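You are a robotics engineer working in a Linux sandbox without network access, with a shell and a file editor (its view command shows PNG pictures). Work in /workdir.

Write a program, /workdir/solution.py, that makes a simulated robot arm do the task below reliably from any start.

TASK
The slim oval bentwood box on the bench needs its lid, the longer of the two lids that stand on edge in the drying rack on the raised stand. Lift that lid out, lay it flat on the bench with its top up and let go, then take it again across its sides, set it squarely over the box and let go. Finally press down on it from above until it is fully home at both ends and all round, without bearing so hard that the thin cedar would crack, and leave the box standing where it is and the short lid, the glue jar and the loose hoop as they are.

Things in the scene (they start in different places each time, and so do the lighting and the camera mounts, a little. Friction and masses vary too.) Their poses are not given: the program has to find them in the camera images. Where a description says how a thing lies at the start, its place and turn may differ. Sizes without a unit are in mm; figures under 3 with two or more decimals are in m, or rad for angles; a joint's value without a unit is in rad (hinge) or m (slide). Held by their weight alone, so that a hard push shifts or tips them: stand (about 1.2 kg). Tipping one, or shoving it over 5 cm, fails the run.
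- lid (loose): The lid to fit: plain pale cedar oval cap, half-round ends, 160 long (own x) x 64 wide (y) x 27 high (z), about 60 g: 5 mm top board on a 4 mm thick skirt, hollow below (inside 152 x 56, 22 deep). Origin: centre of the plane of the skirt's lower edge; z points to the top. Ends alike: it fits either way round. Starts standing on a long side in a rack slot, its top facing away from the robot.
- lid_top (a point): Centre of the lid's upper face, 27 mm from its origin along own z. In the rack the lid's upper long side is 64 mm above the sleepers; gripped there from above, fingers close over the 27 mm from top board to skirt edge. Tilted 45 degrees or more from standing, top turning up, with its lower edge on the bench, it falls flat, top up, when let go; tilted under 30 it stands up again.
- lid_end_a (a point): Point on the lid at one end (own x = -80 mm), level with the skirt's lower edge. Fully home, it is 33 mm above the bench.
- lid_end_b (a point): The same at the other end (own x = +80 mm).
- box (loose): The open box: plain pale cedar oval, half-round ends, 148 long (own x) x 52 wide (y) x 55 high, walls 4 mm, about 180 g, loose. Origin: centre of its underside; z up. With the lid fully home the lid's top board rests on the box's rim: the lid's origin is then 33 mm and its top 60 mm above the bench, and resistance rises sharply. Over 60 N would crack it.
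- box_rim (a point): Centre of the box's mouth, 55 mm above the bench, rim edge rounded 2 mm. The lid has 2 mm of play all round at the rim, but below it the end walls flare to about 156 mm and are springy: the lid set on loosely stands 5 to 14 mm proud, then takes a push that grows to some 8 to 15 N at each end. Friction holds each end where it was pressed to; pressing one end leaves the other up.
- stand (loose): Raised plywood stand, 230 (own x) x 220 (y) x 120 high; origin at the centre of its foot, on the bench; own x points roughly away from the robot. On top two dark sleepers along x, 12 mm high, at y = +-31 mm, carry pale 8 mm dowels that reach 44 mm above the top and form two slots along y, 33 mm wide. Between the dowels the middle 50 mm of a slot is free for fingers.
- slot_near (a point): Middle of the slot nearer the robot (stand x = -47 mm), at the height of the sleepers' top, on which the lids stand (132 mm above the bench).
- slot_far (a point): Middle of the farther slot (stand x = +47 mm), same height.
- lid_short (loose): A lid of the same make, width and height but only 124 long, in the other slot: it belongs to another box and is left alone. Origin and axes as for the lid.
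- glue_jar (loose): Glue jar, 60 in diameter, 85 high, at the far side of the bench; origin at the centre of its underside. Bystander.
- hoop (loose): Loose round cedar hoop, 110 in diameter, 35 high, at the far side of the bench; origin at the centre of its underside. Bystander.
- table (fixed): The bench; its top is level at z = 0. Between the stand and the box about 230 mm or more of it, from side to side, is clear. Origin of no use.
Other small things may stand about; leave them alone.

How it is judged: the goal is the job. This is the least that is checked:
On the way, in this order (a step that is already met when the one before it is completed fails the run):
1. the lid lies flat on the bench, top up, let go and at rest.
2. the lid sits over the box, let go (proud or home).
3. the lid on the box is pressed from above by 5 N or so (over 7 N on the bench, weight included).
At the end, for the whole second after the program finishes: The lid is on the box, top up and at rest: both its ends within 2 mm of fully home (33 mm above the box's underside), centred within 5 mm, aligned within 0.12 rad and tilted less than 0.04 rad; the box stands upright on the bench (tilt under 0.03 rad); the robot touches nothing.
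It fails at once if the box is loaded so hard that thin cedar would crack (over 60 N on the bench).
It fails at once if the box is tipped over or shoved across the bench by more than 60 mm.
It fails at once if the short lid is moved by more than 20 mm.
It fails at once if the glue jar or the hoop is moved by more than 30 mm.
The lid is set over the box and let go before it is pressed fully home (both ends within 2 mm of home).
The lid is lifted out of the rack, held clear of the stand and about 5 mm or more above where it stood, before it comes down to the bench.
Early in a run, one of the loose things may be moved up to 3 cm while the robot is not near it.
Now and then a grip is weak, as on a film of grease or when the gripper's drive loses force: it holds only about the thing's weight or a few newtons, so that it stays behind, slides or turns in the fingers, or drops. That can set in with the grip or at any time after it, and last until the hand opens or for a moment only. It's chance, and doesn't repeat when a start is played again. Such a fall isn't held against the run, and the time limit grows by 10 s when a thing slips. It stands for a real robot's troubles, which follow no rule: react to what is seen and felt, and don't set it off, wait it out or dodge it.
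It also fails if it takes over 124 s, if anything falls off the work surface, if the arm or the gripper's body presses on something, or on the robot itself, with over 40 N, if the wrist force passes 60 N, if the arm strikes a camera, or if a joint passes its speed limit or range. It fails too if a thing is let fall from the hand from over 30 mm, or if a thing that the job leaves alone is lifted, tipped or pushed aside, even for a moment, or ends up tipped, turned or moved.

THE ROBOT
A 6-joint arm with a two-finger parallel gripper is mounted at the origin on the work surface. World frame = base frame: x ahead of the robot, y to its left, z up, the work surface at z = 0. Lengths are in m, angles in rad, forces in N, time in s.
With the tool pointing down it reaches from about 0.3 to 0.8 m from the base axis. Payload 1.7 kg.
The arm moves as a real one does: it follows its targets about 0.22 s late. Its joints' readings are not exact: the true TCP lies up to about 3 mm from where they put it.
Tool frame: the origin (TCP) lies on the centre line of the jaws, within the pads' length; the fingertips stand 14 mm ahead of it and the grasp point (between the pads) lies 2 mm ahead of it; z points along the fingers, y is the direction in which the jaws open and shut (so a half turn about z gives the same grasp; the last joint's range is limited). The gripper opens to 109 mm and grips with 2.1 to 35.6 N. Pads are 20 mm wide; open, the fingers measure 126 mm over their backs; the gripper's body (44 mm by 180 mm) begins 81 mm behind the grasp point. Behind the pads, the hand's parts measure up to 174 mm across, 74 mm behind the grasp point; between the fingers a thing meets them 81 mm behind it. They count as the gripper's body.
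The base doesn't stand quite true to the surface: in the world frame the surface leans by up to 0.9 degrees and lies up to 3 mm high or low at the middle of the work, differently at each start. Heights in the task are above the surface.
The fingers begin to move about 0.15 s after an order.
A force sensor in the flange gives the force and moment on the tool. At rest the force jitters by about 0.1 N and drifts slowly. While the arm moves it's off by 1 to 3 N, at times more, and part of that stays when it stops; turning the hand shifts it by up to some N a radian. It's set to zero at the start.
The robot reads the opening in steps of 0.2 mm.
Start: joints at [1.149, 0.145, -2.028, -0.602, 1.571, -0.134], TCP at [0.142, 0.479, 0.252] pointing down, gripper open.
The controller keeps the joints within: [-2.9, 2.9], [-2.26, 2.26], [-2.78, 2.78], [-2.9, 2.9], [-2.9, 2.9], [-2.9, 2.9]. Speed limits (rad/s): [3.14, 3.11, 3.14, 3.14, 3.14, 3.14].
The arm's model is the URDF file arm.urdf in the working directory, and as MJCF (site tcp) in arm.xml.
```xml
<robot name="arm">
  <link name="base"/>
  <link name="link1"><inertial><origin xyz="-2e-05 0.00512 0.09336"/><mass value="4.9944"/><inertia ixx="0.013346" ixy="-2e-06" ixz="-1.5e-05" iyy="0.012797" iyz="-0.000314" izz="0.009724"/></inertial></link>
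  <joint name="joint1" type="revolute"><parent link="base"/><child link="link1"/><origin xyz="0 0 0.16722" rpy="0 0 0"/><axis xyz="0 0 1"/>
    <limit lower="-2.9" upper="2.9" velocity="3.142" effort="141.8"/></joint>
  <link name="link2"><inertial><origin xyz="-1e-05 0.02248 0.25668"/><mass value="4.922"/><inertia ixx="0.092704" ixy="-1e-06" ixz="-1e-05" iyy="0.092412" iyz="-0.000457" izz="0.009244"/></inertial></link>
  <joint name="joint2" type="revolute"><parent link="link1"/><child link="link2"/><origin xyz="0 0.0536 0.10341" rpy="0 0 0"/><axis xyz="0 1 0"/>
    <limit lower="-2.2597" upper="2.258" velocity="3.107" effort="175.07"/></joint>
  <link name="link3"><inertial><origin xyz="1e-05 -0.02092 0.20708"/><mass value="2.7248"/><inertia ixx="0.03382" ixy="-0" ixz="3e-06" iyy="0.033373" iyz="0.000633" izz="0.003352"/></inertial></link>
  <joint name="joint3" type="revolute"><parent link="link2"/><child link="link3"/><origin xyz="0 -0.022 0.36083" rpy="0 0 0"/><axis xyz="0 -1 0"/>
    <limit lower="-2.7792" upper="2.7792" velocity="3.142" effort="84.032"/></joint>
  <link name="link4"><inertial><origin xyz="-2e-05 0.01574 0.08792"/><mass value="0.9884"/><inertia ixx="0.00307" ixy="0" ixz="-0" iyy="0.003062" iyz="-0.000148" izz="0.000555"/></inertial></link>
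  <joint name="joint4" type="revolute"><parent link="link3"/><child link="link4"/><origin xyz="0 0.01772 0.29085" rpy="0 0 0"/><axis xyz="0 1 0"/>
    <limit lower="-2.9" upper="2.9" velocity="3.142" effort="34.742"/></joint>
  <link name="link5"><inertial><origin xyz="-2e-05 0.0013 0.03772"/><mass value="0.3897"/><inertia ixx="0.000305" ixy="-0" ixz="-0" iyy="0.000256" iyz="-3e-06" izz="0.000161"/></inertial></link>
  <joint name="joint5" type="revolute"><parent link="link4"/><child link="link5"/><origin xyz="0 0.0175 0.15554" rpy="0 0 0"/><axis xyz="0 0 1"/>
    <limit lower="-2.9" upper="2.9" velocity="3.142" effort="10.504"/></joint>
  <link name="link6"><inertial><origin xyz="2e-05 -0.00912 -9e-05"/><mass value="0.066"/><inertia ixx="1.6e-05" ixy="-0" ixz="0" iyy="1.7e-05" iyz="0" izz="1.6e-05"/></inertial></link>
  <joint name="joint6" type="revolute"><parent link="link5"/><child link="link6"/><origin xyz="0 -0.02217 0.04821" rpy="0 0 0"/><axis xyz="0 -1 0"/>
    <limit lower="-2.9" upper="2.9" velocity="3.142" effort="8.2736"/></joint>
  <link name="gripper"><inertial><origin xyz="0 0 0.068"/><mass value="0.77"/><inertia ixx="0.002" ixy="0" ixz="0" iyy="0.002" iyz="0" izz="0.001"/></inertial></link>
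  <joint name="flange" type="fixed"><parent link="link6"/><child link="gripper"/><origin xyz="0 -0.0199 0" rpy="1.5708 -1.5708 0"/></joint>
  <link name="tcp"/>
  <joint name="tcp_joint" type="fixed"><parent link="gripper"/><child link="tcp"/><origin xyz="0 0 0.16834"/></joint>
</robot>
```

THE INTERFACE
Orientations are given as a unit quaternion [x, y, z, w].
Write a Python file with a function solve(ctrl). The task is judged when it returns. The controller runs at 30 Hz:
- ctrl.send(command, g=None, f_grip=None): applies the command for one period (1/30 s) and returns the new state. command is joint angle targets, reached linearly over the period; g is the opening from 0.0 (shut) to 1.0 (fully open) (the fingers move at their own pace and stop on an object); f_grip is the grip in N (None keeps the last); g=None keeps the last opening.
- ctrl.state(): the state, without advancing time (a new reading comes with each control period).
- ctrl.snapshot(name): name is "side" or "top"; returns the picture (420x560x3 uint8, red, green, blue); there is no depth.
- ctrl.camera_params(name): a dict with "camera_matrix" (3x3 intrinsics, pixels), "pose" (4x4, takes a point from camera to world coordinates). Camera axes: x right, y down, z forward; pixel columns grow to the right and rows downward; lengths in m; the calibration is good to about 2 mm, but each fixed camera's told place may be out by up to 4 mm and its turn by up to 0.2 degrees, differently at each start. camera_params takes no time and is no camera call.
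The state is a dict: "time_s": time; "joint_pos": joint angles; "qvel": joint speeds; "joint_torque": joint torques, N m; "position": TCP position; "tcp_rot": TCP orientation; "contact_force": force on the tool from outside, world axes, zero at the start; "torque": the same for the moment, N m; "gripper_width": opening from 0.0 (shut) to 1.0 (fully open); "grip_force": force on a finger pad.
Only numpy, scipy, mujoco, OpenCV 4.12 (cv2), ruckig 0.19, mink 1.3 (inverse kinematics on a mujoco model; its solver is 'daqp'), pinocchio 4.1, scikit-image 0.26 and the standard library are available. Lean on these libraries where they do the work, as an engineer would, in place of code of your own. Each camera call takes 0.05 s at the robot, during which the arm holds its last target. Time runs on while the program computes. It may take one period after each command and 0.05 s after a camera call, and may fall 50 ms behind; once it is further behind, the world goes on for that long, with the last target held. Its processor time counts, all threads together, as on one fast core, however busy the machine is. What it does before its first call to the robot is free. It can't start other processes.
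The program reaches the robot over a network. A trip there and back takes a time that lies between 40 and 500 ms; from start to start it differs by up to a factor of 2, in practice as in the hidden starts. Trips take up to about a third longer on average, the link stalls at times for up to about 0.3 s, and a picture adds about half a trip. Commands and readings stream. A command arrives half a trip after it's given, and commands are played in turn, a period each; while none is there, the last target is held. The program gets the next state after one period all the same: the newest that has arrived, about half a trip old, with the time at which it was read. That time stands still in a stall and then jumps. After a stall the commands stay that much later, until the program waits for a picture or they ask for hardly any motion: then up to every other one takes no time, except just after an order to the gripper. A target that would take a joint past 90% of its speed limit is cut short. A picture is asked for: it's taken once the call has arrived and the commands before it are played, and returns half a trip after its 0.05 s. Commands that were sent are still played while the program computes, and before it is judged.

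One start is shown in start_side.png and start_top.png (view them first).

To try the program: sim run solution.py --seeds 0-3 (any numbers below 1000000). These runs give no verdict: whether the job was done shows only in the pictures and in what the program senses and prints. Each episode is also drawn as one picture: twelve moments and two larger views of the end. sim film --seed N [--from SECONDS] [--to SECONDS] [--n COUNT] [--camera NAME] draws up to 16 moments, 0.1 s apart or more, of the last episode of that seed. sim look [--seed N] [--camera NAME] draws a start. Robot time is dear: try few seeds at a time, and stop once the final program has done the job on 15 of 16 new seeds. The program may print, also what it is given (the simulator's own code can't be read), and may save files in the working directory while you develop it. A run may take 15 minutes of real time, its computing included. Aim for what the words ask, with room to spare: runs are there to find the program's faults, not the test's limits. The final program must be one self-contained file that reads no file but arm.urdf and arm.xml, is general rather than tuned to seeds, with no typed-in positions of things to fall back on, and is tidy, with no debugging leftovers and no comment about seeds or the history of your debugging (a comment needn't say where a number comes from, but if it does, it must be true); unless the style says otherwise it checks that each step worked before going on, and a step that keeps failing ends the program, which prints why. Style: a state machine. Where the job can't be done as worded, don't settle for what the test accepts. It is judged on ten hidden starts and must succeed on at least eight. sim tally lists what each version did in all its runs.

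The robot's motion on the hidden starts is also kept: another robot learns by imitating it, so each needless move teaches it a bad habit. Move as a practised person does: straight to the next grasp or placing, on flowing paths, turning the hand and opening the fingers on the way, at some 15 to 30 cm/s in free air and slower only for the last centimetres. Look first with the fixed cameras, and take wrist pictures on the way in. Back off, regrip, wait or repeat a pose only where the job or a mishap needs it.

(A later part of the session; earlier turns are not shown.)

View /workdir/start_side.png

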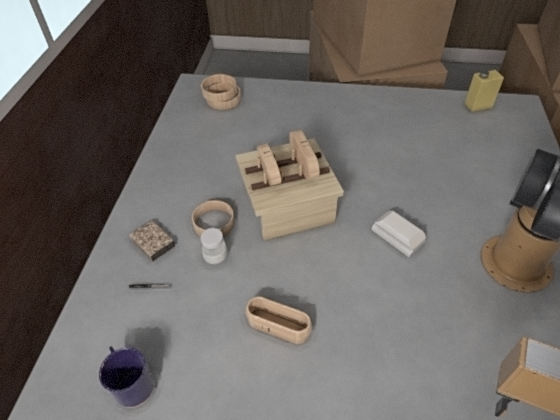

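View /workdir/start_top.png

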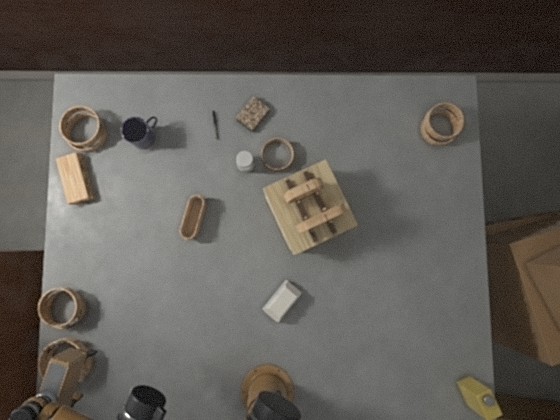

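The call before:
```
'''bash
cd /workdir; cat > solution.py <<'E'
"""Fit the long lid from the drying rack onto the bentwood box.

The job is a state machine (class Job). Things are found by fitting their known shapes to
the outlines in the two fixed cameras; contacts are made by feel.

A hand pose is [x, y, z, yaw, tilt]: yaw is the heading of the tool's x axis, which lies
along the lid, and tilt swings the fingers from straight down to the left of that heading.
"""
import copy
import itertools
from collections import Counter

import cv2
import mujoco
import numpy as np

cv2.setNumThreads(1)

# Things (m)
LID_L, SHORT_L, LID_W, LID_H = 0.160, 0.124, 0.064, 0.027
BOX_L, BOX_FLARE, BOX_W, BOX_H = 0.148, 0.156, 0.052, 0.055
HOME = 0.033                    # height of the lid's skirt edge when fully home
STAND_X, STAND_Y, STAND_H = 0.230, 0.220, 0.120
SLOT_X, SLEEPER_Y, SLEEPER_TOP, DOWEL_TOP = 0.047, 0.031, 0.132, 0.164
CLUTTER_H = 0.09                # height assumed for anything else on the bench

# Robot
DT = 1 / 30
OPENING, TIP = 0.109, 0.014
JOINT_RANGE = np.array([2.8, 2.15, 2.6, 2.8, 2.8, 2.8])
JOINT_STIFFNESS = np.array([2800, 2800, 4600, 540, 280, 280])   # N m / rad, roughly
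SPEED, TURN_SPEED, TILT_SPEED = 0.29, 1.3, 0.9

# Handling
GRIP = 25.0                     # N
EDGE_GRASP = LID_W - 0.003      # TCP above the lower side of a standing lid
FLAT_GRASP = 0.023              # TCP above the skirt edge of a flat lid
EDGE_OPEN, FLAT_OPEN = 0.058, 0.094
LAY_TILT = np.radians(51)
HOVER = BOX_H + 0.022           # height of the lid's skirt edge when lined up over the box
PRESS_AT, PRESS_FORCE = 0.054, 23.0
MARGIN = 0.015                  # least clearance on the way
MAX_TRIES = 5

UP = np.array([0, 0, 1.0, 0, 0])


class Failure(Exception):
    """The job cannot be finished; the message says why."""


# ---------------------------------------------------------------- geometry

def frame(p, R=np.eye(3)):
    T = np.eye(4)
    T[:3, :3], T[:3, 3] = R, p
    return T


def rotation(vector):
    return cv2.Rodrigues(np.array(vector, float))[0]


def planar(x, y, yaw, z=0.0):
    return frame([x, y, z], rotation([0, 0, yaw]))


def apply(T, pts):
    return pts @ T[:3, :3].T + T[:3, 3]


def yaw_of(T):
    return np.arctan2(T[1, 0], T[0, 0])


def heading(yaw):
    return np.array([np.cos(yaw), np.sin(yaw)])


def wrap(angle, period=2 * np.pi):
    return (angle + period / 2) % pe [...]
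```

View /workdir/z.png

```text
0 -0.047 0.006 ev [0.052 0.218] [ 0.484 -0.136 -0.324] dyaw 1.47 0.03 90 86 0.278 [0.049 0.051] [0.088 0.006 0.045]
1 -0.047 0.006 ev [0.083 0.138] [ 0.5   -0.056  1.028] dyaw 2.91 0.32 91 108 0.278 [0.04 0.05] [0.084 0.005 0.036]
2 0.047 0.0 ev [-0.009  0.216] [ 0.484 -0.12  -0.293] dyaw 1.21 -0.74 83 94 0.278 [0.041 0.044] [0.074 0.004 0.034]
3 -0.047 -0.004 ev [0.069 0.171] [0.436 0.168 0.318] dyaw -0.87 0.35 109 85 0.278 [0.046 0.054] [0.066 0.005 0.031]
4 0.047 0.004 ev [-0.014  0.13 ] [ 0.5   -0.104 -0.255] dyaw 1.32 0.61 85 90 0.278 [0.051 0.058] [0.064 0.005 0.035]
5 -0.047 0.004 ev [0.011 0.116] [0.452 0.088 0.142] dyaw -0.9 1.25 118 80 0.278 [0.04  0.044] [0.064 0.006 0.03 ]
6 0.047 0.004 ev [0.01  0.194] [ 0.5   -0.088  1.136] dyaw 2.49 -0.06 79 98 0.278 [0.05  0.052] [0.066 0.005 0.039]
7 -0.047 -0.006 ev [0.035 0.15 ] [ 0.5    0.168 -0.576] dyaw -1.86 0.03 118 89 0.278 [0.044 0.046] [0.069 0.006 0.037]
8 -0.047 -0.004 ev [0.018 0.197] [ 0.468 -0.088  0.274] dyaw 2.16 -1.37 92 90 0.278 [0.04  0.047] [0.075 0.005 0.035]
9 0.047 0.006 ev [-0.007  0.147] [0.516 0.12  0.178] dyaw -1.65 1.07 116 79 0.278 [0.043 0.041] [0.059 0.006 0.033]
10 0.047 0.002 ev [0.052 0.141] [ 0.516 -0.168 -0.365] dyaw 0.75 0.89 74 79 0.278 [0.051 0.064] [0.062 0.004 0.033]
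11 0.047 -0.002 ev [0.098 0.187] [ 0.5   -0.12  -0.286] dyaw 1.92 1.08 99 85 0.278 [0.051 0.063] [0.069 0.006 0.032]
12 -0.047 -0.006 ev [-0.006  0.1  ] [0.612 0.072 0.067] dyaw -1.6 0.59 109 77 0.278 [0.065 0.078] [0.057 0.005 0.036]
13 -0.047 -0.006 ev [0.017 0.12 ] [0.388 0.104 0.212] dyaw -1.19 0.84 106 74 0.278 [0.034 0.044] [0.059 0.006 0.041]
14 -0.047 0.006 ev [-0.051  0.08 ] [0.468 0.056 0.069] dyaw -1.69 -0.83 109 80 0.278 [0.056 0.071] [0.054 0.006 0.033]
15 0.047 -0.004 ev [-0.026  0.08 ] [ 0.5   -0.088  0.626] dyaw 2.52 -1.2 92 99 0.278 [0.046 0.058] [0.06  0.005 0.034]
16 -0.047 -0.006 ev [0.073 0.184] [0.484 0.04  0.032] dyaw -2.32 1.55 114 94 0.278 [0.043 0.043] [0.062 0.006 0.031]
17 -0.047 -0.004 ev [0.011 0.17 ] [ 0.34  -0.248 -0.68 ] dyaw 0.56 0.09 77 109 0.278 [0.063 0.089] [0.066 0.004 0.036]
18 -0.047 -0.022 ev [-0.048  0.09 ] [0.532 0.104 0.143] dyaw -1.53 -1.44 103 87 0.278 [0.1   0.105] [0.057 0.005 0.034]
19 0.047 0.002 ev [0.02  0.142] [0.42  0.168 0.331] dyaw -1.31 -0.31 120 92 0.278 [0.04  0.043] [0.064 0.006 0.033]
```

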